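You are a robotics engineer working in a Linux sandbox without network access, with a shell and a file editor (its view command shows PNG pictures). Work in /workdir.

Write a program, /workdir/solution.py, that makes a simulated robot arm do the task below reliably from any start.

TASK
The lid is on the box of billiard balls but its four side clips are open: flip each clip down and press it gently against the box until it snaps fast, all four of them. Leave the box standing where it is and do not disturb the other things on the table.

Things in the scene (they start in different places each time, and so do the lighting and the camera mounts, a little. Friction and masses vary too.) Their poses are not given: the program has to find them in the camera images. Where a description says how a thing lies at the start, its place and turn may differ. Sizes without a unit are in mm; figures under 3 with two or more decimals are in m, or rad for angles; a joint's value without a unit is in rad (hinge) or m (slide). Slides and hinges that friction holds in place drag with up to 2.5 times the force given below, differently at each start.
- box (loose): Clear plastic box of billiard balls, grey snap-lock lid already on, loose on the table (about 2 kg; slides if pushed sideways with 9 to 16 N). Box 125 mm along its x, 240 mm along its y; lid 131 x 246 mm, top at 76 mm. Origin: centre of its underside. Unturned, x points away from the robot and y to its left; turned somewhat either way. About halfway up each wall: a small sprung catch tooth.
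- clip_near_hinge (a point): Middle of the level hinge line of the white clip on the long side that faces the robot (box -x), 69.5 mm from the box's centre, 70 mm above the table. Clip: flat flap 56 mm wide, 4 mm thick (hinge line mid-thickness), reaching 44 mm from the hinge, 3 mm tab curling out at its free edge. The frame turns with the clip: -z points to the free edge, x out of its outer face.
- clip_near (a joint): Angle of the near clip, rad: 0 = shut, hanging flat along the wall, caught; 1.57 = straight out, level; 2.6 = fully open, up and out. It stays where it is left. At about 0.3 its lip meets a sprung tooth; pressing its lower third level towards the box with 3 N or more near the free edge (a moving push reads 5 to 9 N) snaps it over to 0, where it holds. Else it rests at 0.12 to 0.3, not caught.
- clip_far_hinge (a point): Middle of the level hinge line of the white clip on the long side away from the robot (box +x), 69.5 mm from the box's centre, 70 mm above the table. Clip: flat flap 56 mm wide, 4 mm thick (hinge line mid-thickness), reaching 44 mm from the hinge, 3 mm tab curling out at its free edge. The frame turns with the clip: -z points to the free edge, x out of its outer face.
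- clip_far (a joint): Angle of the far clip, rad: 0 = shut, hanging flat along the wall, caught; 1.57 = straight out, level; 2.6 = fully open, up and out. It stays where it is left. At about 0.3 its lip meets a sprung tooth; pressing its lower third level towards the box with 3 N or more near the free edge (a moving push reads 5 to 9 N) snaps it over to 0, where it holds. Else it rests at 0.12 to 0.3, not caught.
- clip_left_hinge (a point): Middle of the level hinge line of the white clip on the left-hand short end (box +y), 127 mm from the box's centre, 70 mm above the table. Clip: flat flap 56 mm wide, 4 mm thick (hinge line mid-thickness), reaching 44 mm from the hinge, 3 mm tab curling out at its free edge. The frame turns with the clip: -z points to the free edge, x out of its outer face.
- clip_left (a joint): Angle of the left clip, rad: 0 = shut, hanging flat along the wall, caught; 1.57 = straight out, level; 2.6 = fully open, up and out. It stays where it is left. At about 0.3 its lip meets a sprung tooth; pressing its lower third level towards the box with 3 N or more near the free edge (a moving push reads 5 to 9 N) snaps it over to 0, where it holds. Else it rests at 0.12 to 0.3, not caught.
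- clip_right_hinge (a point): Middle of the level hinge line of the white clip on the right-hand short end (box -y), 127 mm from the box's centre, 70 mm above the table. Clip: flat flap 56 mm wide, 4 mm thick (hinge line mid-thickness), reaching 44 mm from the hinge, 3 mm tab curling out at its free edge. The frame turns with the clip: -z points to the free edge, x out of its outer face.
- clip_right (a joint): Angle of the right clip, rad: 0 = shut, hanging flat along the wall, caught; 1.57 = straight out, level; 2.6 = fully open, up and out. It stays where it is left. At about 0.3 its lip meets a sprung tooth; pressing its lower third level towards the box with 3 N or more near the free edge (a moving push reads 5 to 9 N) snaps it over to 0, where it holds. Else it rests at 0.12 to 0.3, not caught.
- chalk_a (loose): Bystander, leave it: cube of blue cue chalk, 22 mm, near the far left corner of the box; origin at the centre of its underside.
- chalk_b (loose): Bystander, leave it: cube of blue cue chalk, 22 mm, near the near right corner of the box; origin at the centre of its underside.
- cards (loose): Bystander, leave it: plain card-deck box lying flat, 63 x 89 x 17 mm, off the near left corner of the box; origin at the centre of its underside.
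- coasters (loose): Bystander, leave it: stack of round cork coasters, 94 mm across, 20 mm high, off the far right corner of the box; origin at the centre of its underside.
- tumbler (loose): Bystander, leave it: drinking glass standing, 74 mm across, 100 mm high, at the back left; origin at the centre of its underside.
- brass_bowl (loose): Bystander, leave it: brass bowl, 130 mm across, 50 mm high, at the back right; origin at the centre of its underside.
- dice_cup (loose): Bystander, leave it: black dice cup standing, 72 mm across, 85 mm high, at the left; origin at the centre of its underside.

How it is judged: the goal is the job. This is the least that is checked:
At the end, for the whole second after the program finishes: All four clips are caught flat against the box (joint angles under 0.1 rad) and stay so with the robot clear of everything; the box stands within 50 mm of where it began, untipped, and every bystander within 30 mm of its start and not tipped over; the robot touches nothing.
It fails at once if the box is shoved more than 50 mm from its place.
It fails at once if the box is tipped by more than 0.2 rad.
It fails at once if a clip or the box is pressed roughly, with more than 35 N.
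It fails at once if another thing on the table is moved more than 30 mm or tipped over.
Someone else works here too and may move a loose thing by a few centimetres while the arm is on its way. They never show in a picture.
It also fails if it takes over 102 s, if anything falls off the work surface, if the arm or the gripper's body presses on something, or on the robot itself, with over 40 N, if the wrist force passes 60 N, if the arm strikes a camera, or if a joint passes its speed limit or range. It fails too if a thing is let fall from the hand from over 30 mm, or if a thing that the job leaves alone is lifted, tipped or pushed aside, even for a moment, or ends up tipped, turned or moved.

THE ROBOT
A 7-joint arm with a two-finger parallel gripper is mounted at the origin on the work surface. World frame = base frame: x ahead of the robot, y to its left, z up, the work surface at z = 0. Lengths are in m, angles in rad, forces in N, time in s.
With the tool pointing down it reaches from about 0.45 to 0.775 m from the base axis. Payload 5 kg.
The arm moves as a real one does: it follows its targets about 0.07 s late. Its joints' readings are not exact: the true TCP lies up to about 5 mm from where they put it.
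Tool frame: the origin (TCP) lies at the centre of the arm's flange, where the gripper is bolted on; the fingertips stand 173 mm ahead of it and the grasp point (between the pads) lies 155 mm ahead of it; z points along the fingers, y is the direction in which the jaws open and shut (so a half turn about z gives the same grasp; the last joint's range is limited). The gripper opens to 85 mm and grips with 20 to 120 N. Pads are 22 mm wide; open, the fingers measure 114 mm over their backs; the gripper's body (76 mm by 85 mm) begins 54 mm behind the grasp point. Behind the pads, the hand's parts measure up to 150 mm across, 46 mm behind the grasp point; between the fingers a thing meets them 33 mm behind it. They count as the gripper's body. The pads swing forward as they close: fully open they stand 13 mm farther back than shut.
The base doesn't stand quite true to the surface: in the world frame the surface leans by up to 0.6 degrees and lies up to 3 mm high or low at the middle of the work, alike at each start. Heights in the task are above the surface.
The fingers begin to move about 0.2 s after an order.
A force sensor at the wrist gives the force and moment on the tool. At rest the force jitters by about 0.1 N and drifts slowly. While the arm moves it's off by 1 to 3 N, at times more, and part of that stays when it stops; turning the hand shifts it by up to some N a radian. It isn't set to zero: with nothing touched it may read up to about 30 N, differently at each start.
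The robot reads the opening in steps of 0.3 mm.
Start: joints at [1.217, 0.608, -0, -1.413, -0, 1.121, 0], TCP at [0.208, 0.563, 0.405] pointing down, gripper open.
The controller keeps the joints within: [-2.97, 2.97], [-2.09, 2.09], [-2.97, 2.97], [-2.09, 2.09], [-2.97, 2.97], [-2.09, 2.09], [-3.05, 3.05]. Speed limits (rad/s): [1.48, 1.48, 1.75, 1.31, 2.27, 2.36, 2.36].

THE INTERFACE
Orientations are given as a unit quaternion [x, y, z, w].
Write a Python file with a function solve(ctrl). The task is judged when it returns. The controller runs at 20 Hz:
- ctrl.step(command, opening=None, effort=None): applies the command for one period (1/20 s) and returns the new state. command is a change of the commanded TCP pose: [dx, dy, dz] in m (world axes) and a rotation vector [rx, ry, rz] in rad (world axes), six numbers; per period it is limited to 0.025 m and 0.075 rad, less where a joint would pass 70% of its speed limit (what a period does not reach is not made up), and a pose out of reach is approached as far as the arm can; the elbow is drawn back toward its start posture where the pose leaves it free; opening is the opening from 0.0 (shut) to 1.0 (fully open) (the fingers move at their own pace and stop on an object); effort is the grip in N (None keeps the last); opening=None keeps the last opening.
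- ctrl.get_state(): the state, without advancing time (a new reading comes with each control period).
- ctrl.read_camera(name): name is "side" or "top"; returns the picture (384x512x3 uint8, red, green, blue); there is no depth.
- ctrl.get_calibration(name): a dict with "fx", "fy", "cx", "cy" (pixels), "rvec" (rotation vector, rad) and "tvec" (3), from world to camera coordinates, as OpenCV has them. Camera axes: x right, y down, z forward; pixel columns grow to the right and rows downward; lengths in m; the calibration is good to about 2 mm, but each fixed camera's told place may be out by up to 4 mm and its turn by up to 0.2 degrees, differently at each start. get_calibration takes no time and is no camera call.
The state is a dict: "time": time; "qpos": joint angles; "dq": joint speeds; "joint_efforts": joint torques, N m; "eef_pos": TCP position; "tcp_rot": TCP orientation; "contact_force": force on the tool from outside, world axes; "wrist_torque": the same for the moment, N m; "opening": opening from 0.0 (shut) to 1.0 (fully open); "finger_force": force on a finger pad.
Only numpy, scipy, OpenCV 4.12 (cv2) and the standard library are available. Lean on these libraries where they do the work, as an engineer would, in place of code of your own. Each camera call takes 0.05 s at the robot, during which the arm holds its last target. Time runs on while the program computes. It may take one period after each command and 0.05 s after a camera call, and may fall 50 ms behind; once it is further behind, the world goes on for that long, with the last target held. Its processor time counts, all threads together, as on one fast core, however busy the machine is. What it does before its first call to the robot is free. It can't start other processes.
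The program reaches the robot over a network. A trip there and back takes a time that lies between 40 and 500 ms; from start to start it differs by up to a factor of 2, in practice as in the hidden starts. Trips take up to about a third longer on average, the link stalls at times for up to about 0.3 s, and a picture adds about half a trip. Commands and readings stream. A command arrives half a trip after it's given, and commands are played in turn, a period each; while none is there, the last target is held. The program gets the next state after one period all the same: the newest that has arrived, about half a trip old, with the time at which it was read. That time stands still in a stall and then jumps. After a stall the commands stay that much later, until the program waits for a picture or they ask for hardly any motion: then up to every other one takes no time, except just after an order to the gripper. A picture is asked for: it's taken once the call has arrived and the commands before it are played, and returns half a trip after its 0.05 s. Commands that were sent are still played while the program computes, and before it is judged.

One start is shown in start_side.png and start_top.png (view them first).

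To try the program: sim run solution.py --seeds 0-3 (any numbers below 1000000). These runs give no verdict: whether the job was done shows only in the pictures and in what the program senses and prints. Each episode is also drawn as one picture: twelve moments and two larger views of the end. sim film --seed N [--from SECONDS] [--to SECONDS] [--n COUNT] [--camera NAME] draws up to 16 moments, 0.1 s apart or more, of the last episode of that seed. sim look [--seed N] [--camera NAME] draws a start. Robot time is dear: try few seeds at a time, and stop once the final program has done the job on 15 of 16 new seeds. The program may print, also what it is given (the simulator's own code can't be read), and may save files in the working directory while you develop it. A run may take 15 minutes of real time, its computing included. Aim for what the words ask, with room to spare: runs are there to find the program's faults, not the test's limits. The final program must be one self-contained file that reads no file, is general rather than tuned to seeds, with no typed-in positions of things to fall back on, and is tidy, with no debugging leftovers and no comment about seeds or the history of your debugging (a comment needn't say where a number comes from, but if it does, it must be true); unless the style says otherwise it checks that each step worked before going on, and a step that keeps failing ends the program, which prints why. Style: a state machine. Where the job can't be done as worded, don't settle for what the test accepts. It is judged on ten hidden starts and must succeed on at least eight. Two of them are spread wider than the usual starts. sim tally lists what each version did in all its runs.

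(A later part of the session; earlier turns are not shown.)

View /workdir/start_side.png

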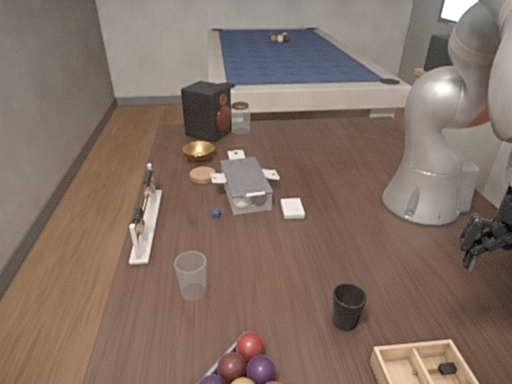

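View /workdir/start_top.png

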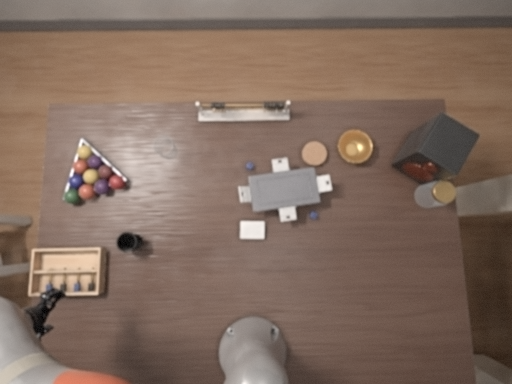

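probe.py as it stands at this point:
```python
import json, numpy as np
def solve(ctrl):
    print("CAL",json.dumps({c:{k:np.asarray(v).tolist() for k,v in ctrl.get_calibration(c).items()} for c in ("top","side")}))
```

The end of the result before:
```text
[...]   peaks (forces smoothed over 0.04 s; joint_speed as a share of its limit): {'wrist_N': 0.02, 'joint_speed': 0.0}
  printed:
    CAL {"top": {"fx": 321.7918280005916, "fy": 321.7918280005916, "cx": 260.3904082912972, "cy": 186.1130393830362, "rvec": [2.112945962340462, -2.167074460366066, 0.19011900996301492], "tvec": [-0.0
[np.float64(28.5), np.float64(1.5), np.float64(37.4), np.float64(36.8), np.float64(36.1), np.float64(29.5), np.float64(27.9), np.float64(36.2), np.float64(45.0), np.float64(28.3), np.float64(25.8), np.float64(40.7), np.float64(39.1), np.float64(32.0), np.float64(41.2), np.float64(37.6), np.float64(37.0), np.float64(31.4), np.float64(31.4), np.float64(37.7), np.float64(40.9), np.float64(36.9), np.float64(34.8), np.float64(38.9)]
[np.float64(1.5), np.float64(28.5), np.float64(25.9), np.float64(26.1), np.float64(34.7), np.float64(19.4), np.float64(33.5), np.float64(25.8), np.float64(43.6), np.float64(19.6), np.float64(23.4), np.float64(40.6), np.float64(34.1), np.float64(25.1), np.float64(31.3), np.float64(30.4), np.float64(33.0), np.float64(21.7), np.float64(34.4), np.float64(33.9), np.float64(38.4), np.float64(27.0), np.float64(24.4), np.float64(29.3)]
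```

```bash
cd /workdir; cat > dev.py <<'E'
import json,cv2,numpy as np
CALS=[json.loads(l.split('CAL ')[1]) for l in open('/workdir/cal.txt') if 'CAL' in l]
def img(s,c): return cv2.imread(f'/workdir/looks/{c}_{s}.png')[...,::-1].copy()
E
cat > t1.py <<'E'
from dev import *
def rect(im,k,z=0.076,res=0.002):
    R=cv2.Rodrigues(np.array(k['rvec']))[0];K=np.array([[k['fx'],0,k['cx']],[0,k['fy'],k['cy']],[0,0,1]])
    A=np.array([[0,-res,0.85],[-res,0,0.4],[0,0,z],[0,0,1]])
    H=K@np.c_[R,k['tvec']]@A
    return cv2.warpPerspective(im,H,(400,275),flags=cv2.INTER_LINEAR|cv2.WARP_INVERSE_MAP)
rows=[]
for s in (1,9,11,12,14,22):
    r=[]
    for c in ('top','side'):
        a=rect(img(s,c),CALS[s][c]); f=a.astype(np.float32)+1
        g=np.log(f[...,0])-0.5*np.log(f[...,1]*f[...,2])
        r+=[a[...,::-1],cv2.cvtColor(np.clip(200-g*500,0,255).astype(np.uint8),cv2.COLOR_GRAY2BGR)]
    rows.append(np.hstack(r))
cv2.imwrite('pics/m.png',np.vstack(rows))
E
python3 t1.py
```

View /workdir/pics/m.png

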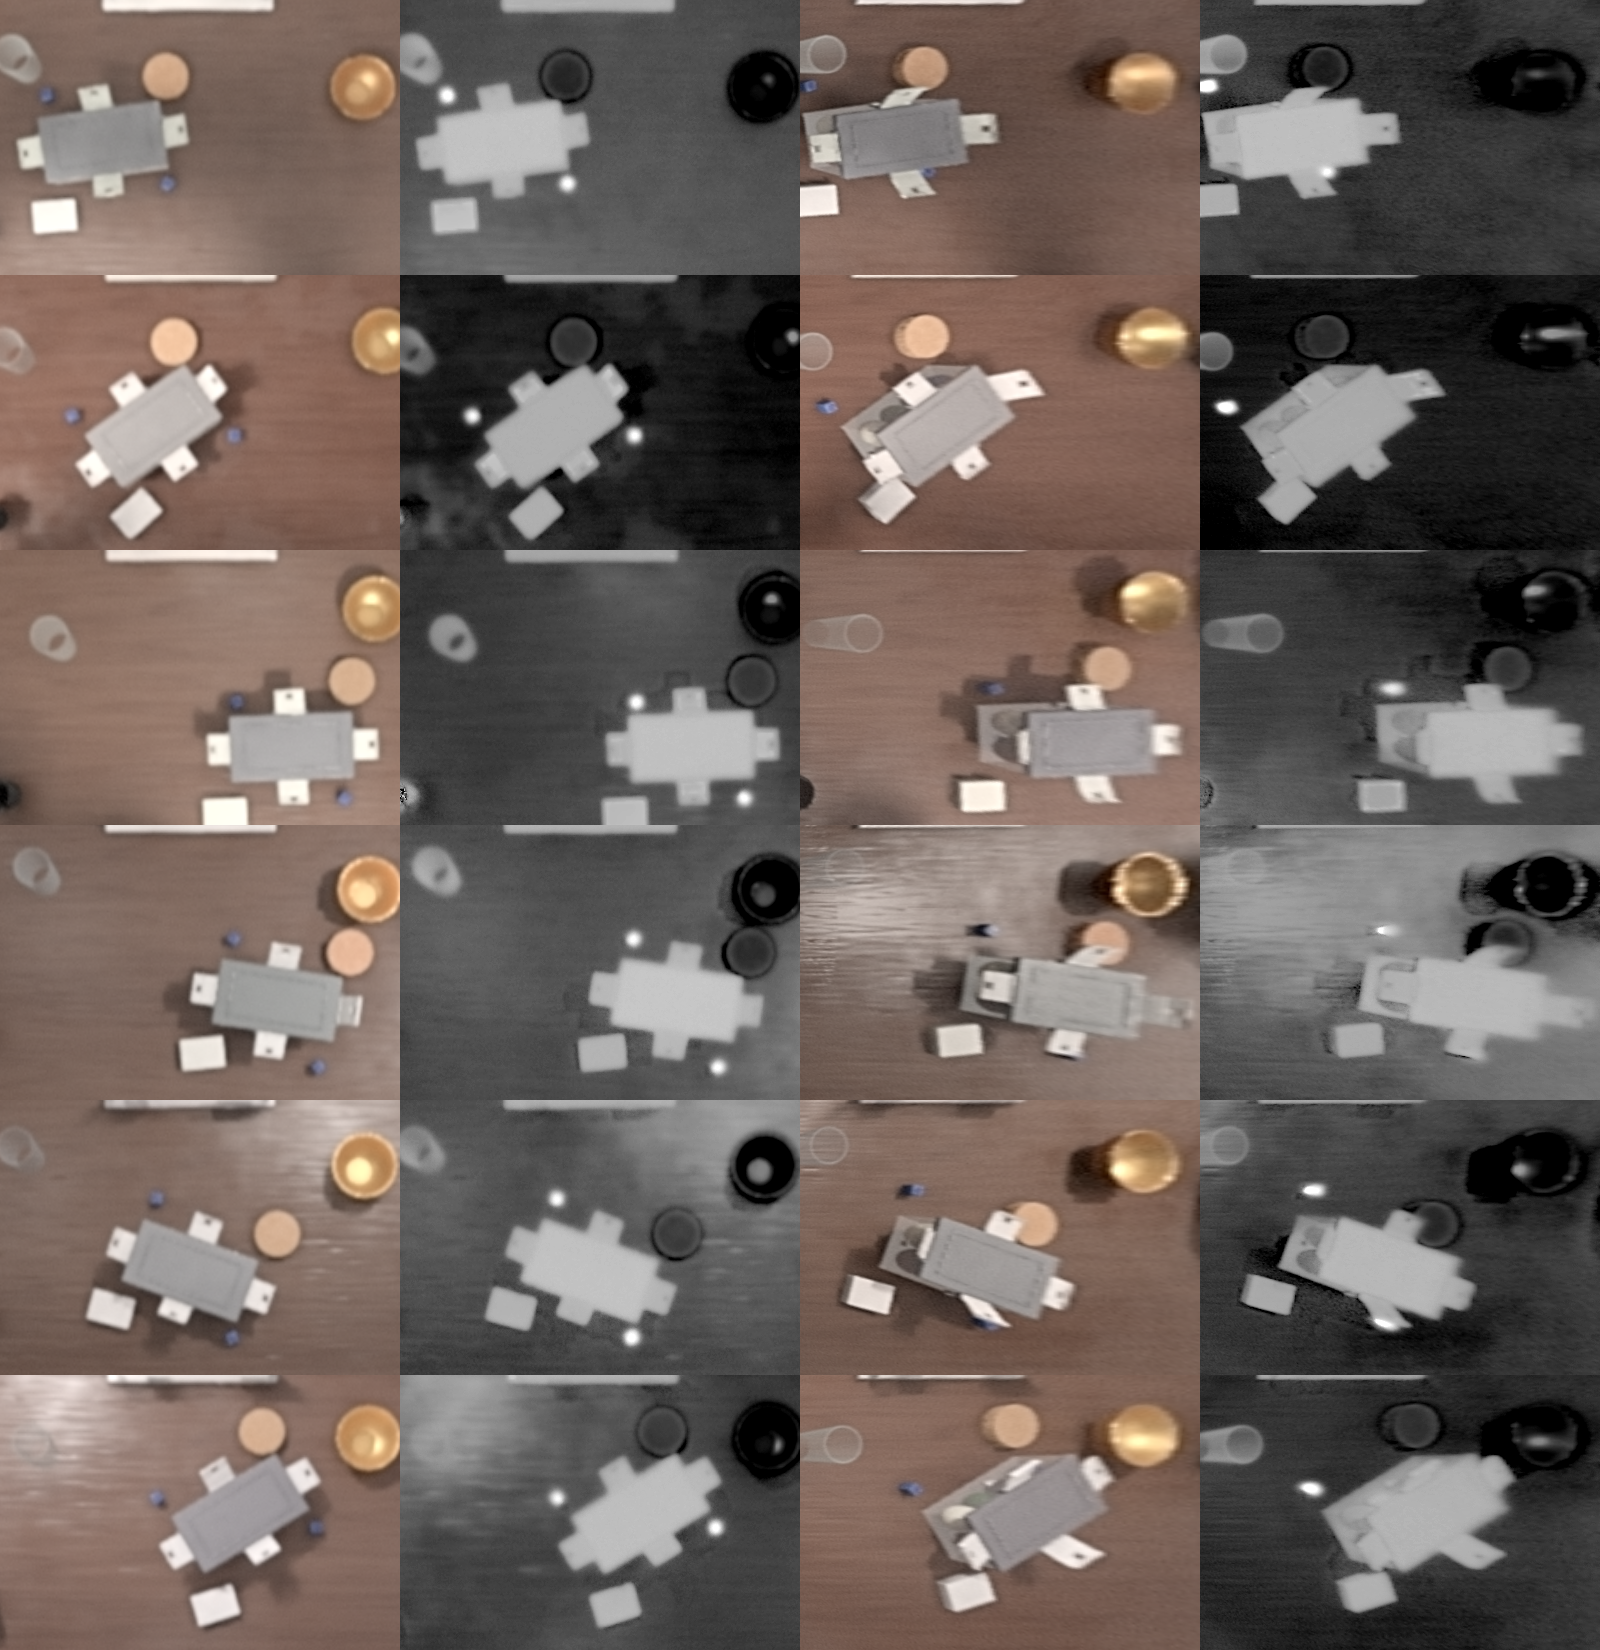

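```bash
cd /workdir; cat > t2.py <<'E'
from dev import *
import time
def rect(im,k,z=0.076,res=0.004):
    R=cv2.Rodrigues(np.array(k['rvec']))[0];K=np.array([[k['fx'],0,k['cx']],[0,k['fy'],k['cy']],[0,0,1]])
    A=np.array([[0,res,0.25],[res,0,-0.5],[0,0,z],[0,0,1]])
    H=K@np.c_[R,k['tvec']]@A
    return cv2.warpPerspective(im,H,(250,150),flags=cv2.INTER_LINEAR|cv2.WARP_INVERSE_MAP)
g=np.mgrid[-40:41,-40:41]*0.004
for s in range(24):
    t=time.time()
    f=rect(img(s,'top'),CALS[s]['top']).astype(np.float32)+4
    F=-np.abs(np.log(f[...,0])-0.5*np.log(f[...,1]*f[...,2]))
    best=[]
    for yaw in np.arange(-1,1.01,0.05):
        u=np.abs(g[0]*np.cos(yaw)+g[1]*np.sin(yaw));v=np.abs(-g[0]*np.sin(yaw)+g[1]*np.cos(yaw))
        d=np.maximum(u-0.0655,v-0.123)
        i=(d<0)&(d>-0.016);o=(d>0)&(d<0.016)&(u>0.034)&(v>0.034)
        r=cv2.filter2D(F,-1,(i/i.sum()-o/o.sum()).astype(np.float32))
        _,m,_,l=cv2.minMaxLoc(r);best.append((m,0.25+l[1]*.004,-0.5+l[0]*.004,yaw))
    m,x,y,a=max(best)
    n=np.array([np.cos(a),np.sin(a)]);c=np.array([x,y])
    print(s,np.round([m,x,y,a,np.hypot(x,y),np.arctan2(y,x),np.linalg.norm(c-n*.0825),np.linalg.norm(c+n*.11)],3),round(time.time()-t,3))
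E
python3 t2.py
```

```text
0 [ 0.201  0.554 -0.156  0.35   0.576 -0.274  0.511  0.668] 0.203
1 [0.143 0.566 0.196 0.15  0.599 0.333 0.518 0.707] 0.158
2 [ 0.164  0.59  -0.052  0.15   0.592 -0.088  0.512  0.7  ] 0.166
3 [ 0.174  0.566  0.02  -0.35   0.566  0.035  0.491  0.67 ] 0.14
4 [ 0.164  0.514 -0.06   0.15   0.517 -0.116  0.438  0.624] 0.214
5 [ 0.194  0.554  0.024 -0.2    0.555  0.043  0.475  0.662] 0.176
6 [ 0.139  0.51   0.064 -0.05   0.514  0.125  0.433  0.623] 0.181
7 [0.22  0.526 0.02  0.45  0.526 0.038 0.452 0.629] 0.166
8 [ 0.219  0.614  0.028 -0.2    0.615  0.046  0.535  0.722] 0.198
9 [0.192 0.55  0.092 0.6   0.558 0.166 0.484 0.659] 0.155
10 [ 0.143  0.51  -0.092 -0.4    0.518 -0.178  0.438  0.626] 0.135
11 [ 0.153  0.458 -0.184  0.05   0.494 -0.382  0.42   0.595] 0.158
12 [ 0.157  0.498 -0.152 -0.15   0.521 -0.296  0.439  0.63 ] 0.185
13 [ 0.169  0.582 -0.144  0.3    0.6   -0.243  0.531  0.696] 0.159
14 [ 0.149  0.51   0.02  -0.35   0.51   0.039  0.435  0.614] 0.203
15 [ 0.141  0.522 -0.108 -0.35   0.533 -0.204  0.452  0.642] 0.157
16 [ 0.204  0.502 -0.144 -0.45   0.522 -0.279  0.441  0.631] 0.185
17 [ 0.16   0.606 -0.012 -0.35   0.606 -0.02   0.529  0.711] 0.181
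18 [ 0.169  0.47  -0.204 -0.45   0.512 -0.41   0.43   0.622] 0.164
19 [ 0.153  0.566 -0.092 -0.15   0.573 -0.161  0.491  0.683] 0.182
20 [ 0.139  0.546 -0.064 -0.2    0.55  -0.117  0.468  0.659] 0.178
21 [0.164 0.538 0.012 0.15  0.538 0.022 0.456 0.647] 0.193
22 [ 0.164  0.574 -0.08   0.55   0.58  -0.138  0.518  0.668] 0.168
23 [ 0.134  0.582 -0.188  0.55   0.612 -0.312  0.561  0.688] 0.172
```

```bash
cd /workdir; cat > probe.py <<'E'
import numpy as np, pickle
from scipy.spatial.transform import Rotation as Rot
def solve(ctrl):
    s=ctrl.get_state(); p=s['eef_pos'].copy(); R=Rot.from_quat(s['tcp_rot'])
    k=ctrl.get_calibration('side'); C=-Rot.from_rotvec(k['rvec']).inv().apply(k['tvec'])
    tip=np.array([0.56,0.62,0.47]); v=tip+[0,0,.04]-C; v/=np.linalg.norm(v)
    z=np.array([0,0,-1.]); z=z-v*(z@v); z/=np.linalg.norm(z)
    out=[]
    for y in (-v,np.cross(z,-v)):
        R1=Rot.from_matrix(np.c_[np.cross(y,z),y,z]); p1=tip-0.173*z
        dr=(R1*R.inv()).as_rotvec(); N=60
        w=np.diff(0.5-0.5*np.cos(np.linspace(0,np.pi,N+1)))
        for a in w: s=ctrl.step(np.r_[(p1-p)*a,dr*a],opening=0.0)
        for i in range(12): s=ctrl.step([0]*6)
        ims=[ctrl.read_camera('side') for i in range(2)]
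        s=ctrl.get_state(); print(s['qpos'].round(3),s['eef_pos']-p1,(Rot.from_quat(s['tcp_rot'])*R1.inv()).as_rotvec(),s['opening'],s['contact_force'])
        out.append((ims,s,k)); p,R=p1,R1
    pickle.dump(out,open('/workdir/data/grip.pk','wb'))
E
sim run probe.py --seeds 1
cat > t3.py <<'E'
import pickle,cv2,numpy as np
from scipy.spatial.transform import Rotation as Rot
o=[]
for (ims,s,k),ax in zip(pickle.load(open('data/grip.pk','rb')),(0,1)):
    im=np.mean(ims,0).astype(np.float32); R=Rot.from_quat(s['tcp_rot']).as_matrix(); res=0.0002
    A=np.zeros((4,3));A[:3,0]=R[:,ax]*res;A[:3,1]=R[:,2]*res;A[:3,2]=s['eef_pos']+R[:,2]*0.033-R[:,ax]*0.08;A[3,2]=1
    K=np.array([[k['fx'],0,k['cx']],[0,k['fy'],k['cy']],[0,0,1]])
    H=K@np.c_[cv2.Rodrigues(k['rvec'])[0],k['tvec']]@A
    a=cv2.warpPerspective(im,H,(800,800),flags=cv2.INTER_CUBIC|cv2.WARP_INVERSE_MAP)
    a=(255*(np.clip(a,0,255)/255)**0.6).astype(np.uint8)[...,::-1].copy()
    for i in range(0,800,50):
        for j in range(0,800,50): cv2.circle(a,(i,j),1,(0,255,255),-1)
    o.append(a)
cv2.imwrite('pics/z.png',np.hstack(o))
E
python3 t3.py
```

View /workdir/pics/z.png

```text
seed 1: ran (10.4 s)
  peaks (forces smoothed over 0.04 s; joint_speed as a share of its limit): {'wrist_N': 1.26, 'joint_speed': 0.7}
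  printed:
    [ 0.78   1.086  0.194 -0.    -0.026  1.694 -1.955] [-0.00592696 -0.00051812 -0.00400506] [-0.00203416  0.00565273 -0.02497257] 0.0 [ 1.21459281 -7.50312957 -3.66987803]
    [ 0.78   1.092  0.154  0.011  0.022  1.704 -0.384] [-0.00631648 -0.00090046 -0.00428652] [-0.00091763  0.01377065 -0.02157493] 0.0 [ 1.34598093 -8.07404926 -3.64232817]
seed 1 drawn, picture: /workdir/pics/film_27_1.png
1 run
```

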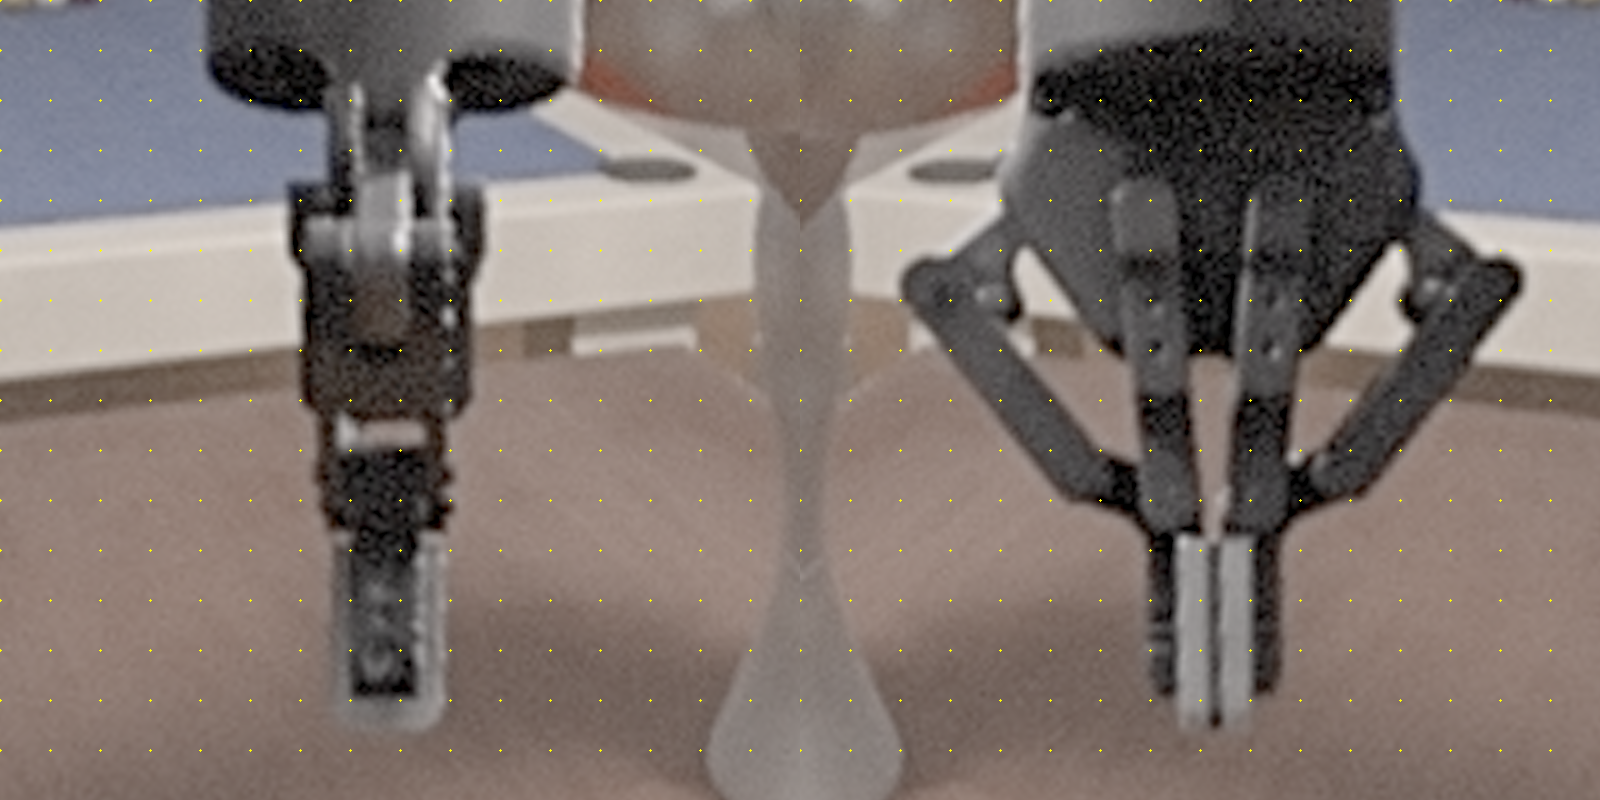

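```bash
cd /workdir; time (for s in $(seq 24 119); do p=$(sim look --seed $s --camera top | awk '{print $2}'); mv $p looks/top_$s.png; done)
cat > t4.py <<'E'
from dev import *
k={q:np.mean([c['top'][q] for c in CALS],0) for q in CALS[0]['top']}
def rect(im,k,z=0.076,res=0.004):
    R=cv2.Rodrigues(np.array(k['rvec']))[0];K=np.array([[k['fx'],0,k['cx']],[0,k['fy'],k['cy']],[0,0,1]])
    A=np.array([[0,res,0.25],[res,0,-0.6],[0,0,z],[0,0,1]])
    H=K@np.c_[R,k['tvec']]@A
    return cv2.warpPerspective(im,H,(300,170),flags=cv2.INTER_LINEAR|cv2.WARP_INVERSE_MAP)
g=np.mgrid[-40:41,-40:41]*0.004
out=[]
for s in range(120):
    kk=CALS[s]['top'] if s<24 else k
    f=rect(img(s,'top'),kk).astype(np.float32)+4
    F=-np.abs(np.log(f[...,0])-0.5*np.log(f[...,1]*f[...,2]))
    best=[]
    for yaw in np.arange(-1,1.01,0.05):
        u=np.abs(g[0]*np.cos(yaw)+g[1]*np.sin(yaw));v=np.abs(-g[0]*np.sin(yaw)+g[1]*np.cos(yaw))
        d=np.maximum(u-0.0655,v-0.123)
        i=(d<0)&(d>-0.016);o=(d>0)&(d<0.016)&(u>0.034)&(v>0.034)
        r=cv2.filter2D(F,-1,(i/i.sum()-o/o.sum()).astype(np.float32))
        _,m,_,l=cv2.minMaxLoc(r);best.append((m,0.25+l[1]*.004,-0.6+l[0]*.004,yaw))
    m,x,y,a=max(best)
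    f=rect(img(s,'top'),kk,0.05).astype(np.float32)+4
    G=np.log(f[...,1]/f[...,2]);rr=np.hypot(*g);i=rr<0.065;o=(rr>0.065)&(rr<.08)
    _,mb,_,l=cv2.minMaxLoc(cv2.filter2D(G,-1,(i/i.sum()-o/o.sum()).astype(np.float32)))
    b=np.array([0.25+l[1]*.004,-0.6+l[0]*.004]);c=np.array([x,y]);n=np.array([np.cos(a),np.sin(a)]);t=np.array([np.sin(a),-np.cos(a)])
    out.append([s,m,x,y,a,np.linalg.norm(c-n*.0825),np.linalg.norm(c+n*.11),mb,*b,np.linalg.norm(b-c-t*.127)-.065,np.linalg.norm(b-c-n*.0695)-.065,*(c-t*.127)])
o=np.array(out);np.set_printoptions(precision=3,suppress=True,linewidth=200)
print('s m x y yaw near far mb bx by gapR gapF lx ly')
print(np.percentile(o,[0,5,25,50,75,95,100],axis=0))
print(o[np.argsort(o[:,10])[:6]]);print(o[np.argsort(o[:,5])[:6]]);print(o[np.argsort(-o[:,13])[:6]])
ss=list(o[np.argsort(o[:,10])[:8],0])+list(o[np.argsort(-o[:,13]-o[:,12])[:8],0])
ims=[cv2.putText(cv2.resize(cv2.imread(f'looks/top_{int(s)}.png')[90:270,130:390],None,fx=1.5,fy=1.5,interpolation=cv2.INTER_CUBIC),str(int(s)),(5,20),0,.7,(0,255,255),2) for s in ss]
cv2.imwrite('pics/m.png',np.vstack([np.hstack(ims[i*4:i*4+4]) for i in range(4)]))
E
python3 t4.py
```

View /workdir/pics/m.png

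```text
s m x y yaw near far mb bx by gapR gapF lx ly
[[  0.      0.094   0.458  -0.268  -0.85    0.398   0.555   0.113   0.594  -0.432   0.081   0.193   0.428  -0.141]
 [  5.95    0.123   0.478  -0.157  -0.55    0.422   0.598   0.123   0.606  -0.396   0.164   0.223   0.452  -0.038]
 [ 29.75    0.143   0.514  -0.088  -0.3     0.443   0.628   0.141   0.626  -0.365   0.24    0.321   0.519   0.033]
 [ 59.5     0.16    0.56   -0.012  -0.05    0.49    0.671   0.165   0.662  -0.31    0.428   0.449   0.561   0.103]
 [ 89.25    0.172   0.598   0.033   0.163   0.531   0.709   0.191   0.719   0.596   0.704   0.579   0.61    0.156]
 [113.05    0.204   0.638   0.169   0.55    0.563   0.752   0.212   0.758   0.596   0.82    0.696   0.669   0.293]
 [119.      0.238   0.846   0.232   0.65    0.809   0.993   0.22    0.83    0.596   0.95    0.846   0.846   0.356]]
[[ 39.      0.194   0.59   -0.084   0.35    0.525   0.695   0.141   0.702  -0.332   0.081   0.211   0.546   0.035]
 [100.      0.116   0.638  -0.056   0.1     0.56    0.749   0.143   0.702  -0.336   0.097   0.222   0.625   0.07 ]
 [ 13.      0.169   0.582  -0.144   0.3     0.531   0.696   0.136   0.702  -0.408   0.1     0.225   0.544  -0.023]
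 [ 58.      0.123   0.614  -0.096   0.      0.54    0.73    0.14    0.666  -0.384   0.104   0.224   0.614   0.031]
 [ 96.      0.165   0.61   -0.064   0.      0.531   0.723   0.122   0.67   -0.364   0.118   0.235   0.61    0.063]
 [ 32.      0.165   0.602  -0.096   0.35    0.539   0.708   0.137   0.77   -0.368   0.132   0.248   0.558   0.023]]
[[108.      0.171   0.462  -0.012  -0.65    0.398   0.555   0.212   0.622   0.596   0.683   0.593   0.539   0.089]
 [ 85.      0.15    0.478   0.068   0.1     0.4     0.593   0.165   0.722  -0.364   0.318   0.407   0.465   0.194]
 [ 24.      0.192   0.49   -0.068  -0.3     0.413   0.604   0.219   0.63    0.596   0.74    0.623   0.528   0.053]
 [ 90.      0.135   0.478  -0.1    -0.7     0.418   0.588   0.146   0.706  -0.336   0.275   0.194   0.56   -0.003]
 [104.      0.159   0.49   -0.1     0.      0.42    0.608   0.14    0.746  -0.368   0.227   0.262   0.49    0.027]
 [ 11.      0.153   0.458  -0.184   0.05    0.42    0.595   0.164   0.626   0.596   0.856   0.718   0.452  -0.057]]
[[ 50.      0.185   0.57    0.232   0.2     0.535   0.724   0.142   0.71   -0.34    0.397   0.525   0.545   0.356]
 [103.      0.157   0.562   0.212  -0.35    0.541   0.688   0.122   0.698  -0.38    0.441   0.508   0.606   0.331]
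 [  1.      0.143   0.566   0.196   0.15    0.518   0.707   0.142   0.69   -0.34    0.359   0.484   0.547   0.322]
 [ 60.      0.15    0.542   0.216   0.6     0.503   0.691   0.165   0.742  -0.352   0.416   0.559   0.47    0.321]
 [ 35.      0.155   0.53    0.188  -0.45    0.508   0.644   0.133   0.61    0.596   0.475   0.374   0.585   0.302]
 [ 45.      0.185   0.494   0.18    0.35    0.443   0.636   0.197   0.626   0.596   0.478   0.333   0.45    0.299]]

real	5m7.865s
user	0m4.687s
sys	0m1.618s
```

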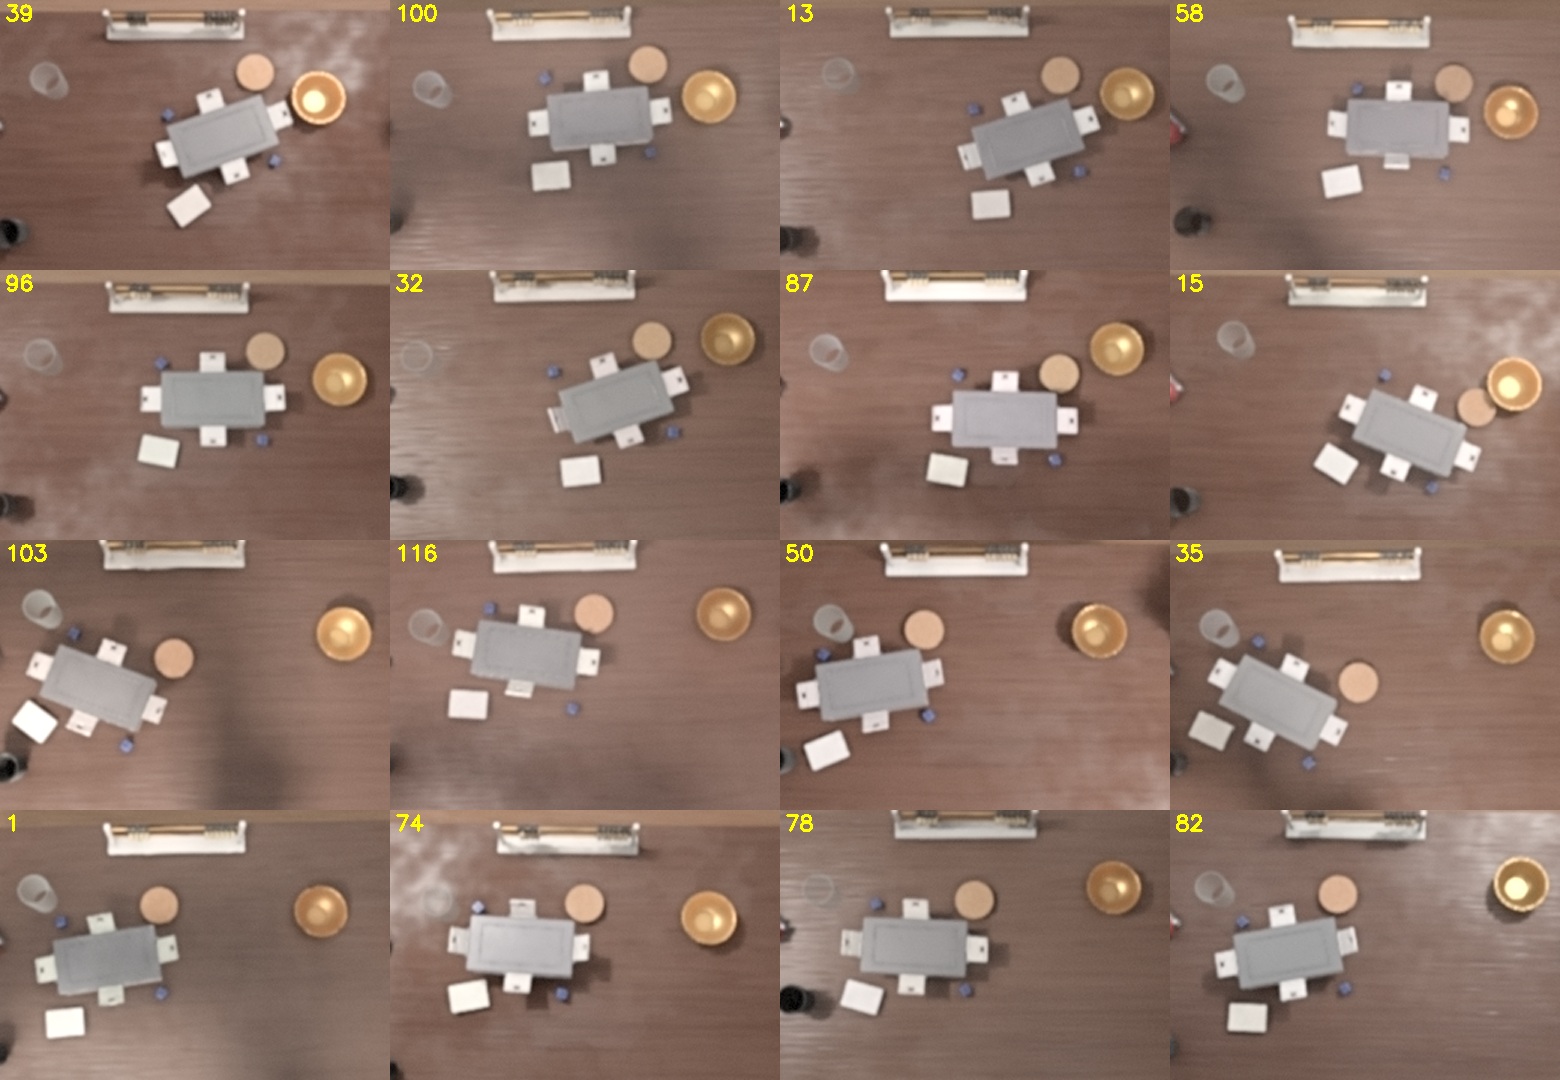

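```bash
cd /workdir; cat > vis.py <<'E'
import cv2
import numpy as np
from scipy.optimize import least_squares

LID_HALF = np.array([0.0655, 0.123])
LID_TOP = 0.076
CLIP_HALF_WIDTH = 0.028
UP = np.array([0.0, 0.0, 1.0])

def turn(yaw):
    c, s = np.cos(yaw), np.sin(yaw)
    return np.array([[c, -s], [s, c]])

class View:
    """One picture, sampled in the plane of the lid's top."""

    def __init__(self, image, calibration):
        c = calibration
        rot = cv2.Rodrigues(np.asarray(c["rvec"], float))[0]
        lens = np.array([[c["fx"], 0, c["cx"]], [0, c["fy"], c["cy"]], [0, 0, 1]])
        self.image = image.astype(np.float32)
        self.eye = -rot.T @ c["tvec"]
        self.homography = lens @ np.c_[rot[:, :2], rot[:, 2] * LID_TOP + c["tvec"]]

    def sample(self, xy):
        """Colours at a 2-D array of world points (x, y)."""
        pixels = cv2.perspectiveTransform(xy.astype(np.float32), self.homography)
        return cv2.remap(self.image, pixels, None, cv2.INTER_LINEAR, borderMode=cv2.BORDER_REPLICATE)

def search_lid(view, centre, reach, yaws, cell=0.005):
    half = 30
    axes = [np.arange(-r - half * cell, r + half * cell, cell) + c for c, r in zip(centre, reach)]
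    grid = np.stack(np.meshgrid(*axes, indexing="ij"), -1)
    logs = np.log(view.sample(grid) + 4)
    grey = -np.clip(logs[..., 0] - logs[..., 1:].mean(-1), 0.0, 0.3)
    patch = np.moveaxis(np.mgrid[-half:half + 1, -half:half + 1], 0, -1) * cell
    found = []
    for yaw in yaws:
        local = np.abs(patch @ turn(yaw))
        beyond = (local - LID_HALF).max(-1)
        inside = beyond < 0
        around = ~inside & (beyond < 0.016) & (local.min(-1) > CLIP_HALF_WIDTH + 0.006)
        kernel = (inside / inside.sum() - around / around.sum()).astype(np.float32)
        _, score, _, (col, row) = cv2.minMaxLoc(cv2.matchTemplate(grey, kernel, cv2.TM_CCORR))
        found.append((score, *grid[row + half, col + half], yaw))
    return np.array(max(found)[1:])

def outline():
    points, normals = [], []
    for axis in (0, 1):
        along = np.arange(CLIP_HALF_WIDTH + 0.010, LID_HALF[1 - axis] - 0.005, 0.004)
        for normal in (np.eye(2)[axis], -np.eye(2)[axis]):
            for a in np.r_[-along, along]:
                points.append(normal * LID_HALF + a * np.eye(2)[1 - axis])
                normals.append(normal)
    return np.array(points), np.array(normals)

def fit_lid(view, pose):
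    points, normals = outline()
    for span in (0.014, 0.010):
        p, n = pose[:2] + points @ turn(pose[2]).T, normals @ turn(pose[2]).T
        wall = ((view.eye[:2] - p) * n).sum(1) * LID_TOP / view.eye[2]
        weight = np.where(wall < 0.002, 1.0, 0.15)
        steps = np.arange(-span, span + 1e-6, 0.0005)
        strips = view.sample(p[:, None] + steps[:, None] * n[:, None])
        slope = np.linalg.norm(cv2.Sobel(cv2.GaussianBlur(strips, (13, 1), 3), -1, 1, 0, ksize=1), axis=-1)
        peak = slope.argmax(1)
        edge = p + steps[peak, None] * n
        def misses(q):
            return (((edge - q[:2]) @ turn(q[2]) - points) * normals).sum(1)
        pose = least_squares(lambda q: weight * misses(q), pose, loss="cauchy", f_scale=0.001, x_scale=[1, 1, 10]).x
    return pose, misses(pose), normals, weight, slope.max(1)
E
cat > t5.py <<'E'
from dev import *
from vis import *
import time
np.set_printoptions(precision=1,suppress=True,linewidth=200)
k={q:np.mean([c['top'][q] for c in CALS],0) for q in CALS[0]['top']}
for s in range(120):
    t=time.process_time()
    v=View(img(s,'top'),CALS[s]['top'] if s<24 else k)
    p0=search_lid(v,(0.55,0),(0.25,0.4),np.arange(-1,1.01,0.07))
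    p,m,n,w,sl=fit_lid(v,p0); t=time.process_time()-t
    sides=[(n@d)>.5 for d in ([1,0],[-1,0],[0,1],[0,-1])]
    ex=''
    if s<24:
        p2,m2,n,w2,sl2=fit_lid(View(img(s,'side'),CALS[s]['side']),p); ex=f"side {(p2-p)*1000} {np.array([np.median(m2[i])*1000 for i in sides])} {np.mean(abs(m2[w2>.5])<.002):.2f}"
    if s<24 or np.mean(abs(m)<.002)<.8 or abs(p-p0)[:2].max()>.006 or abs(p[2])>.6: print(s,p*1000,(p-p0)*1000,np.array([np.median(m[i])*1000 for i in sides]),'%.2f %.2f %.1f t%.2f'%(np.mean(abs(m)<.002),np.mean(abs(m[w>.5])<.002),np.median(sl),t),ex)
E
python3 t5.py
```

```text
0 [ 554.5 -157.4  345.6] [-0.5 -2.4 15.6] [ 0.   1.7  3.  -0. ] 0.72 0.98 17.4 t0.05 side [ -5.2   6.3 -10.5] [1.2 0.  5.4 0.8] 0.85
1 [568.1 195.7 140.6] [-1.9  0.7 20.6] [-0.   7.  -0.1  0.6] 0.61 0.98 12.3 t0.05 side [ 5.4  0.7 -8. ] [1.4 0.  2.1 0.1] 0.96
2 [592.6 -49.3 131.9] [ 2.6  0.7 11.9] [0.4 5.5 0.7 0.7] 0.65 0.98 12.0 t0.05 side [ 2.7  8.3 -4.7] [ 0.1 -0.   6.2  0.5] 0.90
3 [ 566.4   19.6 -339.2] [ 1.4 -0.4 30.8] [ 0.1  1.4  0.1 -0.1] 0.89 0.98 12.8 t0.05 side [-3.   0.1 -0.5] [ 0.1 -1.6  7.6  0.2] 0.83
4 [511.7 -61.1 167.2] [ -3.3  -1.1 -22.8] [ 0.2  2.2 -0.5 -0.4] 0.73 0.98 15.2 t0.07 side [ 6.   8.7 -8.2] [-2.  -0.   1.2  0. ] 0.90
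5 [ 554.7   23.  -181.2] [ -0.3  -2.  -21.2] [-0.1  3.6  0.5  0.5] 0.62 1.00 15.1 t0.05 side [1.4 4.3 3.9] [-0.  -0.   6.   1.5] 0.78
6 [510.7  63.9 -69.2] [ 0.7 -1.1 20.8] [ 0.5  0.6 -0.4 -0.4] 0.99 0.99 11.2 t0.05 side [  2.5   7.  -11.2] [-0.2 -0.   2.7  0.3] 0.90
7 [528.4  23.  471.4] [3.4 3.  1.4] [ 0.   3.5 -0.2  0.2] 0.61 0.98 16.2 t0.04 side [ 3.1  3.9 -9.1] [3.9 0.1 1.6 0.6] 0.85
8 [ 614.9   24.5 -209.1] [-0.1 -0.5 20.9] [0.  6.  0.5 0.5] 0.61 0.98 15.6 t0.05 side [-3.9 -1.8  2.4] [ 0.1 -0.   4.5  0.2] 0.85
9 [549.5  94.9 619.8] [ 4.5 -0.1  9.8] [0.1 5.7 0.8 1. ] 0.61 0.95 16.0 t0.05 side [-0.9 14.1 -4.7] [ 0.5 -0.  -0.5 -0.3] 0.96
10 [ 510.4  -92.5 -393.9] [  0.4   2.5 -23.9] [0.  0.5 0.3 0.4] 0.99 0.98 11.2 t0.05 side [-0.9  8.1  4.2] [0.1 2.4 4.2 0.1] 0.88
11 [ 456.4 -182.7   35.7] [  1.4   2.3 -14.3] [1.4 0.6 0.9 0.1] 0.95 0.95 13.7 t0.05 side [ 7.9 -3.  -0.5] [-1.  -0.   5.1  0.6] 0.92
12 [ 500.4 -154.  -151.6] [0.4 1.  8.4] [ 0.   0.7 -0.1  0. ] 0.99 1.00 12.4 t0.05 side [ 2.8 -6.9 11.1] [-0.9 -0.6  6.2  0.5] 0.85
13 [ 584.5 -144.2  302.7] [ -0.5   0.8 -27.3] [0.1 0.9 1.7 0.2] 0.93 0.98 9.6 t0.05 side [ -3.3  -2.9 -12.5] [0.6 0.1 6.4 0.3] 0.90
14 [ 509.6   20.9 -348.9] [ -0.4   0.9 -48.9] [1.1 0.4 0.1 0.1] 0.94 0.94 14.8 t0.05 side [ 4.1 -1.1  5.8] [-0.   1.5  5.   0.7] 0.79
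15 [ 521.  -110.9 -370.9] [ 1.  -0.9 -0.9] [0.  2.6 0.4 0.1] 0.73 1.00 13.2 t0.05 side [-3.1  2.9 -1.9] [-0.1 -1.4  6.   2.5] 0.71
16 [ 504.5 -145.6 -427.1] [-0.5 -0.6 12.9] [-0.   2.5  0.8  0.7] 0.73 1.00 15.1 t0.05 side [ 4.5 -3.7 11.4] [ 0.1 -0.6  6.1  0.6] 0.79
17 [ 604.9  -13.7 -368.7] [-0.1  1.3  1.3] [ 0.1  3.5 -0.5 -0.8] 0.62 0.95 9.0 t0.05 side [ 4.8 -7.5 -1.5] [0.  1.1 7.4 1.6] 0.90
18 [ 468.5 -206.4 -442.1] [-1.5 -1.4 -2.1] [0.  3.2 0.5 0.5] 0.62 1.00 19.0 t0.05 side [-0.5  7.6 -1.8] [0.  1.  5.9 0.6] 0.81
19 [ 566.9  -92.5 -181.8] [  1.9  -2.5 -21.8] [-0.   1.5  0.   0. ] 0.88 0.98 11.5 t0.05 side [ 1.6 -5.3 -3.2] [-0.1 -1.5  5.3  0.8] 0.88
20 [ 547.5  -64.9 -212. ] [  2.5   0.1 -52. ] [0.  3.  0.4 0.6] 0.64 1.00 12.7 t0.05 side [ 1.9 -2.1  0.1] [0.  0.5 6.4 0.4] 0.75
21 [540.9  12.2 166.4] [  0.9   2.2 -23.6] [0.  2.  0.3 0.2] 0.82 1.00 14.5 t0.05 side [-4.7  3.3 -2.5] [ 0.  -0.   3.3  0.4] 0.96
22 [575.  -79.1 546.1] [0.  0.9 6.1] [0.1 1.4 0.3 0.2] 0.91 0.95 13.8 t0.05 side [-0.   2.  -7.8] [3.  0.2 3.  0.3] 0.79
23 [ 582.8 -188.4  530.2] [ 2.8 -3.4 -9.8] [0.5 0.5 1.5 0. ] 0.95 1.00 14.1 t0.05 side [ 2.1  0.2 -3. ] [ 4.6 -0.1  4.1  0.4] 0.92
24 [ 492.5  -66.3 -306.9] [ 2.5 -1.3 -6.9] [-0.   2.1  1.   0.7] 0.79 0.98 14.4 t0.05 
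25 [578.9 -59.   37.4] [ -1.1   1.  -12.6] [-0.   2.  -1.9 -0.9] 0.74 0.91 13.2 t0.05 
27 [ 590.5 -101.5  386.2] [  0.5   3.5 -13.8] [ 0.   2.  -1.6 -0.1] 0.79 0.98 14.9 t0.05 
28 [598.3  13.3 226.6] [  3.3  -1.7 -33.4] [ 0.   4.7 -1.1 -1.1] 0.72 0.98 11.6 t0.05 
29 [ 603.3 -140.7  -88.4] [ 3.3 -0.7  1.6] [0.3 6.9 6.2 0.4] 0.44 0.72 10.9 t0.05 
30 [565.4 -17.6 -24. ] [ 0.4 -2.6 -4. ] [0.  3.2 0.5 2.1] 0.62 0.83 11.9 t0.05 
32 [605.5 -94.7 338.6] [0.5 0.3 8.6] [0.1 4.5 4.7 0. ] 0.55 0.77 12.3 t0.04 
33 [ 660.3   -7.7 -263.9] [  0.3  -2.7 -33.9] [-0.   7.6  5.7  0.3] 0.49 0.80 10.1 t0.05 
35 [ 530.   189.8 -458.5] [ -0.   -0.2 -18.5] [ 0.5  3.  -0.1  7.1] 0.51 0.58 15.4 t0.05 
36 [ 526.4  -81.4 -364.9] [ 1.4 -1.4  5.1] [0.  2.7 0.9 0.8] 0.68 1.00 13.4 t0.05 
37 [605.    8.5 155.5] [-0.  -1.5 35.5] [0.1 6.9 2.6 0.4] 0.49 0.78 9.9 t0.04 
38 [ 606.4  -16.9 -434.7] [ 1.4 -1.9  5.3] [ 0.2  3.6 -0.3 -0.4] 0.70 1.00 9.4 t0.04 
39 [593.  -84.6 340.4] [ 3.   0.4 10.4] [-0.1  1.6 -0.9 -0.8] 0.79 0.95 15.0 t0.04 
40 [ 613.1 -118.1  121. ] [3.1 1.9 1. ] [-0.   5.3  0.7  0.5] 0.63 1.00 11.3 t0.05 
41 [510.1  23.7  61. ] [ 0.1 -1.3 11. ] [0.  3.4 0.9 2.6] 0.54 0.86 13.2 t0.05 
42 [593.6 139.7 653.5] [  3.6  -0.3 -26.5] [0.  7.  2.8 0.6] 0.60 0.83 8.9 t0.05 
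43 [ 515.7   -8.5 -334.3] [  0.7   1.5 -34.3] [-0.1  4.1  0.3  5.2] 0.48 0.78 13.1 t0.04 
44 [490.5 163.5 382.2] [  0.5   3.5 -17.8] [-0.1  3.1 -0.1  0.1] 0.65 1.00 16.2 t0.05 
45 [494.3 182.1 359.8] [-0.7  2.1 29.8] [-0.   5.5  1.2  1.3] 0.58 0.94 13.5 t0.04 
46 [ 557.7  -43.3 -473. ] [  2.7   1.7 -33. ] [ 0.   3.5 -0.1 -0.1] 0.62 1.00 13.4 t0.04 
47 [ 460.4 -215.7  -85.6] [ 0.4 -0.7  4.4] [3.5 0.5 6.2 0.1] 0.50 0.57 12.5 t0.04 
48 [ 604.1  -12.4 -114.6] [  4.1   2.6 -24.6] [0.  6.  2.6 0.7] 0.67 0.88 10.9 t0.05 
49 [ 600.2  -26.2 -537.5] [  0.2  -1.2 -27.5] [-0.   2.8  0.1  0.2] 0.79 1.00 12.6 t0.05 
50 [572.2 232.2 172.2] [  2.2   2.2 -17.8] [0.1 7.  0.  7. ] 0.49 0.98 13.6 t0.05 
51 [548.  -20.2 255.8] [-2.  -0.2 -4.2] [-0.   2.  -0.2 -0.1] 0.79 1.00 15.2 t0.06 
53 [590.8 129.6 131.8] [ 0.8 -0.4 11.8] [0.  5.3 0.4 3.1] 0.48 0.78 13.6 t0.05 
54 [625.2  67.9 -78.4] [ 0.2 -2.1 11.6] [-0.   7.1  1.2  0.5] 0.59 0.95 13.1 t0.05 
55 [638.4  15.7 -28. ] [-1.6  0.7 -8. ] [ 0.1  6.9 -1.2 -0.7] 0.61 0.98 13.6 t0.05 
56 [ 616.    36.8 -465.1] [  1.    1.8 -25.1] [ 0.1  4.7 -1.1 -0.7] 0.62 0.98 12.0 t0.06 
57 [ 552.3 -138.5 -250.5] [  2.3   1.5 -20.5] [0.1 6.8 1.6 1.1] 0.59 0.95 10.6 t0.06 
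58 [614.2 -96.9 -23.5] [ 4.2 -1.9 -3.5] [ 0.   7.  -0.2 -0.1] 0.61 0.98 10.5 t0.05 
59 [ 591.9   52.7 -223.8] [6.9 2.7 6.2] [0.2 5.1 0.4 3.1] 0.51 0.81 10.7 t0.06 
60 [542.8 216.7 603.2] [ 2.8  1.7 -6.8] [ 0.   6.5 -2.4 -0.8] 0.54 0.84 13.5 t0.05 
61 [570.2 153.8 367.2] [  5.2   3.8 -32.8] [ 0.1  7.  -0.4 -0. ] 0.62 1.00 11.3 t0.05 
62 [591.1  59.6 191.3] [ 1.1 -0.4  1.3] [ 0.   6.5 -0.9 -0.6] 0.59 0.94 16.8 t0.05 
63 [ 542.3   -4.9 -373.1] [ 2.3  0.1 -3.1] [0.  2.5 3.4 0.8] 0.57 0.80 9.9 t0.05 
64 [ 501.2   70.5 -437.6] [-3.8  0.5  2.4] [1.3 2.1 4.1 0.7] 0.52 0.52 10.0 t0.05 
65 [552.3  25.2  39.1] [  2.3   0.2 -10.9] [0.  6.  0.3 5.9] 0.49 0.80 17.6 t0.05 
66 [656.4 -21.5 -87.3] [  1.4  -1.5 -67.3] [-0.1  7.3  0.5  3.2] 0.53 0.86 15.5 t0.05 
67 [506.3  -6.9 358.1] [ 1.3  3.1 28.1] [-0.   2.1  0.4  2.6] 0.63 0.81 13.6 t0.05 
68 [505.9   3.4 289.1] [  0.9  -1.6 -40.9] [0.1 2.9 1.7 1. ] 0.59 0.94 12.4 t0.06 
69 [591.1 -39.2 137.3] [ 1.1  0.8 17.3] [-0.   2.5 -0.1  0.1] 0.77 1.00 11.5 t0.05 
71 [650.2   2.1 -69.1] [  0.2   2.1 -49.1] [0.  4.  0.8 0.7] 0.71 1.00 9.2 t0.05 
72 [ 518.3  -92.7 -264.8] [  3.3  -2.7 -34.8] [0.1 4.  3.9 0.9] 0.49 0.80 11.4 t0.05 
73 [ 532.4   16.7 -853.2] [2.4 1.7 6.8] [ 0.4  0.5 -0.8 -0.5] 0.99 0.99 15.3 t0.05 
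74 [593.9 132.7 -46.6] [  8.9  -2.3 -26.6] [0.1 7.  5.  0.5] 0.49 0.80 16.1 t0.05 
75 [571.8  19.9 173.9] [  1.8  -0.1 -16.1] [-0.   1.6 -1.1 -2.7] 0.72 0.81 13.2 t0.05 
76 [ 598.4  -26.6 -223.9] [ 3.4 -1.6  6.1] [0.1 6.4 5.9 0.6] 0.48 0.78 10.1 t0.05 
78 [591.4 125.1 -23.6] [ 1.4  0.1 -3.6] [-0.   5.   3.6  0.4] 0.58 0.80 11.8 t0.05 
79 [603.9 -88.  -36.1] [  3.9   2.  -16.1] [-0.   6.5  1.6  1.4] 0.65 0.89 7.2 t0.05 
80 [626.4  26.8 158.7] [  1.4  -3.2 -31.3] [ 0.   5.  -1.3 -1.4] 0.61 0.86 11.4 t0.05 
81 [507.6  78.  515.1] [  2.6  -2.  -24.9] [ 0.   2.5 -0.4 -0.4] 0.65 1.00 14.9 t0.05 
82 [575.1 165.7 185. ] [ 5.1  0.7 -5. ] [ 0.   4.5 -0.   0. ] 0.63 1.00 13.5 t0.05 
83 [ 634.2  -30.4 -298.1] [-0.8 -0.4  1.9] [-0.1  7.1  0.6  0.9] 0.59 0.95 11.9 t0.05 
86 [541.9  75.2 636.1] [ 1.9  0.2 26.1] [0.  3.  1.5 1. ] 0.64 0.91 13.0 t0.05 
87 [562.  -90.6  -5.6] [ 2.  -0.6 14.4] [0.2 5.1 3.5 0.4] 0.47 0.77 17.1 t0.06 
89 [535.9 -25.7 493.8] [ 0.9 -0.7 23.8] [0.1 3.3 4.5 0.5] 0.52 0.80 13.5 t0.05 
90 [ 479.2 -100.1 -694. ] [-0.8 -0.1 26. ] [0.  1.5 0.1 0.2] 0.97 1.00 15.0 t0.05 
91 [580.9 -74.8 426. ] [ 0.9  0.2 26. ] [-0.1  1.6  2.9  1.1] 0.71 0.83 10.6 t0.05 
92 [ 603.9 -110.1 -159.2] [ 3.9 -0.1  0.8] [-0.   7.   0.5  1.2] 0.70 0.98 10.0 t0.05 
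93 [ 544.  -100.2 -295.4] [-1.  -0.2  4.6] [-0.   2.3 -0.6 -0.4] 0.74 0.98 8.6 t0.05 
94 [ 524.5  -90.2 -349.5] [-0.5 -0.2 20.5] [0.1 4.9 0.5 3. ] 0.51 0.83 18.0 t0.05 
95 [ 642.3 -117.2 -303.1] [  7.3  -2.2 -73.1] [0.1 8.8 4.7 0.4] 0.49 0.80 13.0 t0.06 
96 [610.7 -61.2  22.4] [  0.7  -1.2 -27.6] [0.3 6.4 1.2 0.4] 0.55 0.83 11.0 t0.04 
97 [642.7  31.3 137.5] [  2.7   1.3 -52.5] [0.1 7.1 0.2 3.8] 0.50 0.81 10.1 t0.05 
100 [638.7 -53.4 101.7] [ -1.3   1.6 -18.3] [0.1 7.3 0.2 0.1] 0.61 0.98 11.3 t0.04 
101 [596.3 -92.6 166.2] [  1.3  -2.6 -23.8] [0.1 6.8 6.  0.5] 0.49 0.80 13.2 t0.05 
102 [ 634.1  -99.9 -455.6] [ -0.9   0.1 -15.6] [-0.   5.4 -1.1 -2.4] 0.49 0.77 10.1 t0.05 
103 [ 561.6  215.  -343.6] [ 1.6  5.  26.4] [1.8 1.4 0.1 6.6] 0.59 0.66 12.7 t0.05 
104 [ 488.5 -101.   -29.6] [-1.5 -1.  -9.6] [0.6 1.7 2.9 0.8] 0.70 0.70 12.6 t0.05 
105 [ 554.7  -90.2 -301.5] [ 4.7 -0.2 -1.5] [0.1 4.9 2.3 1. ] 0.58 0.83 10.5 t0.05 
107 [ 615.8   -4.3 -630.9] [ 0.8  0.7 19.1] [ 0.   3.5 -0.4 -0.6] 0.61 0.97 17.5 t0.04 
108 [ 465.3  -10.9 -649.8] [5.3 4.1 0.2] [0.6 3.7 0.4 4.7] 0.54 0.54 15.2 t0.05 
109 [ 614.6  -62.7 -369.8] [ -0.4  -2.7 -69.8] [0.1 7.  1.8 0.8] 0.58 0.94 12.0 t0.05 
111 [623.2  11.6 -73. ] [ 3.2 -3.4 17. ] [-0.   6.  -0.8 -0.7] 0.59 0.95 10.4 t0.05 
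112 [537.3 -62.6  88. ] [ 2.3  2.4 38. ] [0.  4.  1.9 0.9] 0.56 0.91 13.4 t0.05 
113 [510.3  76.1 590.8] [  0.3   1.1 -19.2] [ 0.1  3.  -1.8 -1.2] 0.58 0.91 12.1 t0.05 
114 [ 616.    24.5 -242.7] [  6.   -0.5 -12.7] [0.4 6.1 5.6 0.4] 0.50 0.81 11.7 t0.05 
115 [ 513.3   90.6 -536.8] [ -1.7   0.6 -26.8] [0.6 2.6 0.3 3.8] 0.51 0.51 13.2 t0.04 
116 [ 648.4  125.6 -127.3] [  3.4   0.6 -37.3] [0.2 6.9 0.1 4.9] 0.50 0.98 9.1 t0.05 
117 [504.7 -84.8 -99.4] [-0.3  0.2 -9.4] [0.  3.  2.1 0.4] 0.60 0.89 13.4 t0.05 
118 [ 563.2 -192.4 -188.5] [  3.2   2.6 -28.5] [0.1 6.5 1.5 2.6] 0.53 0.86 11.2 t0.06 
119 [ 558.4  -79.4 -579.9] [3.4 0.6 0.1] [0.1 5.4 0.2 5.5] 0.49 0.80 15.4 t0.05
```

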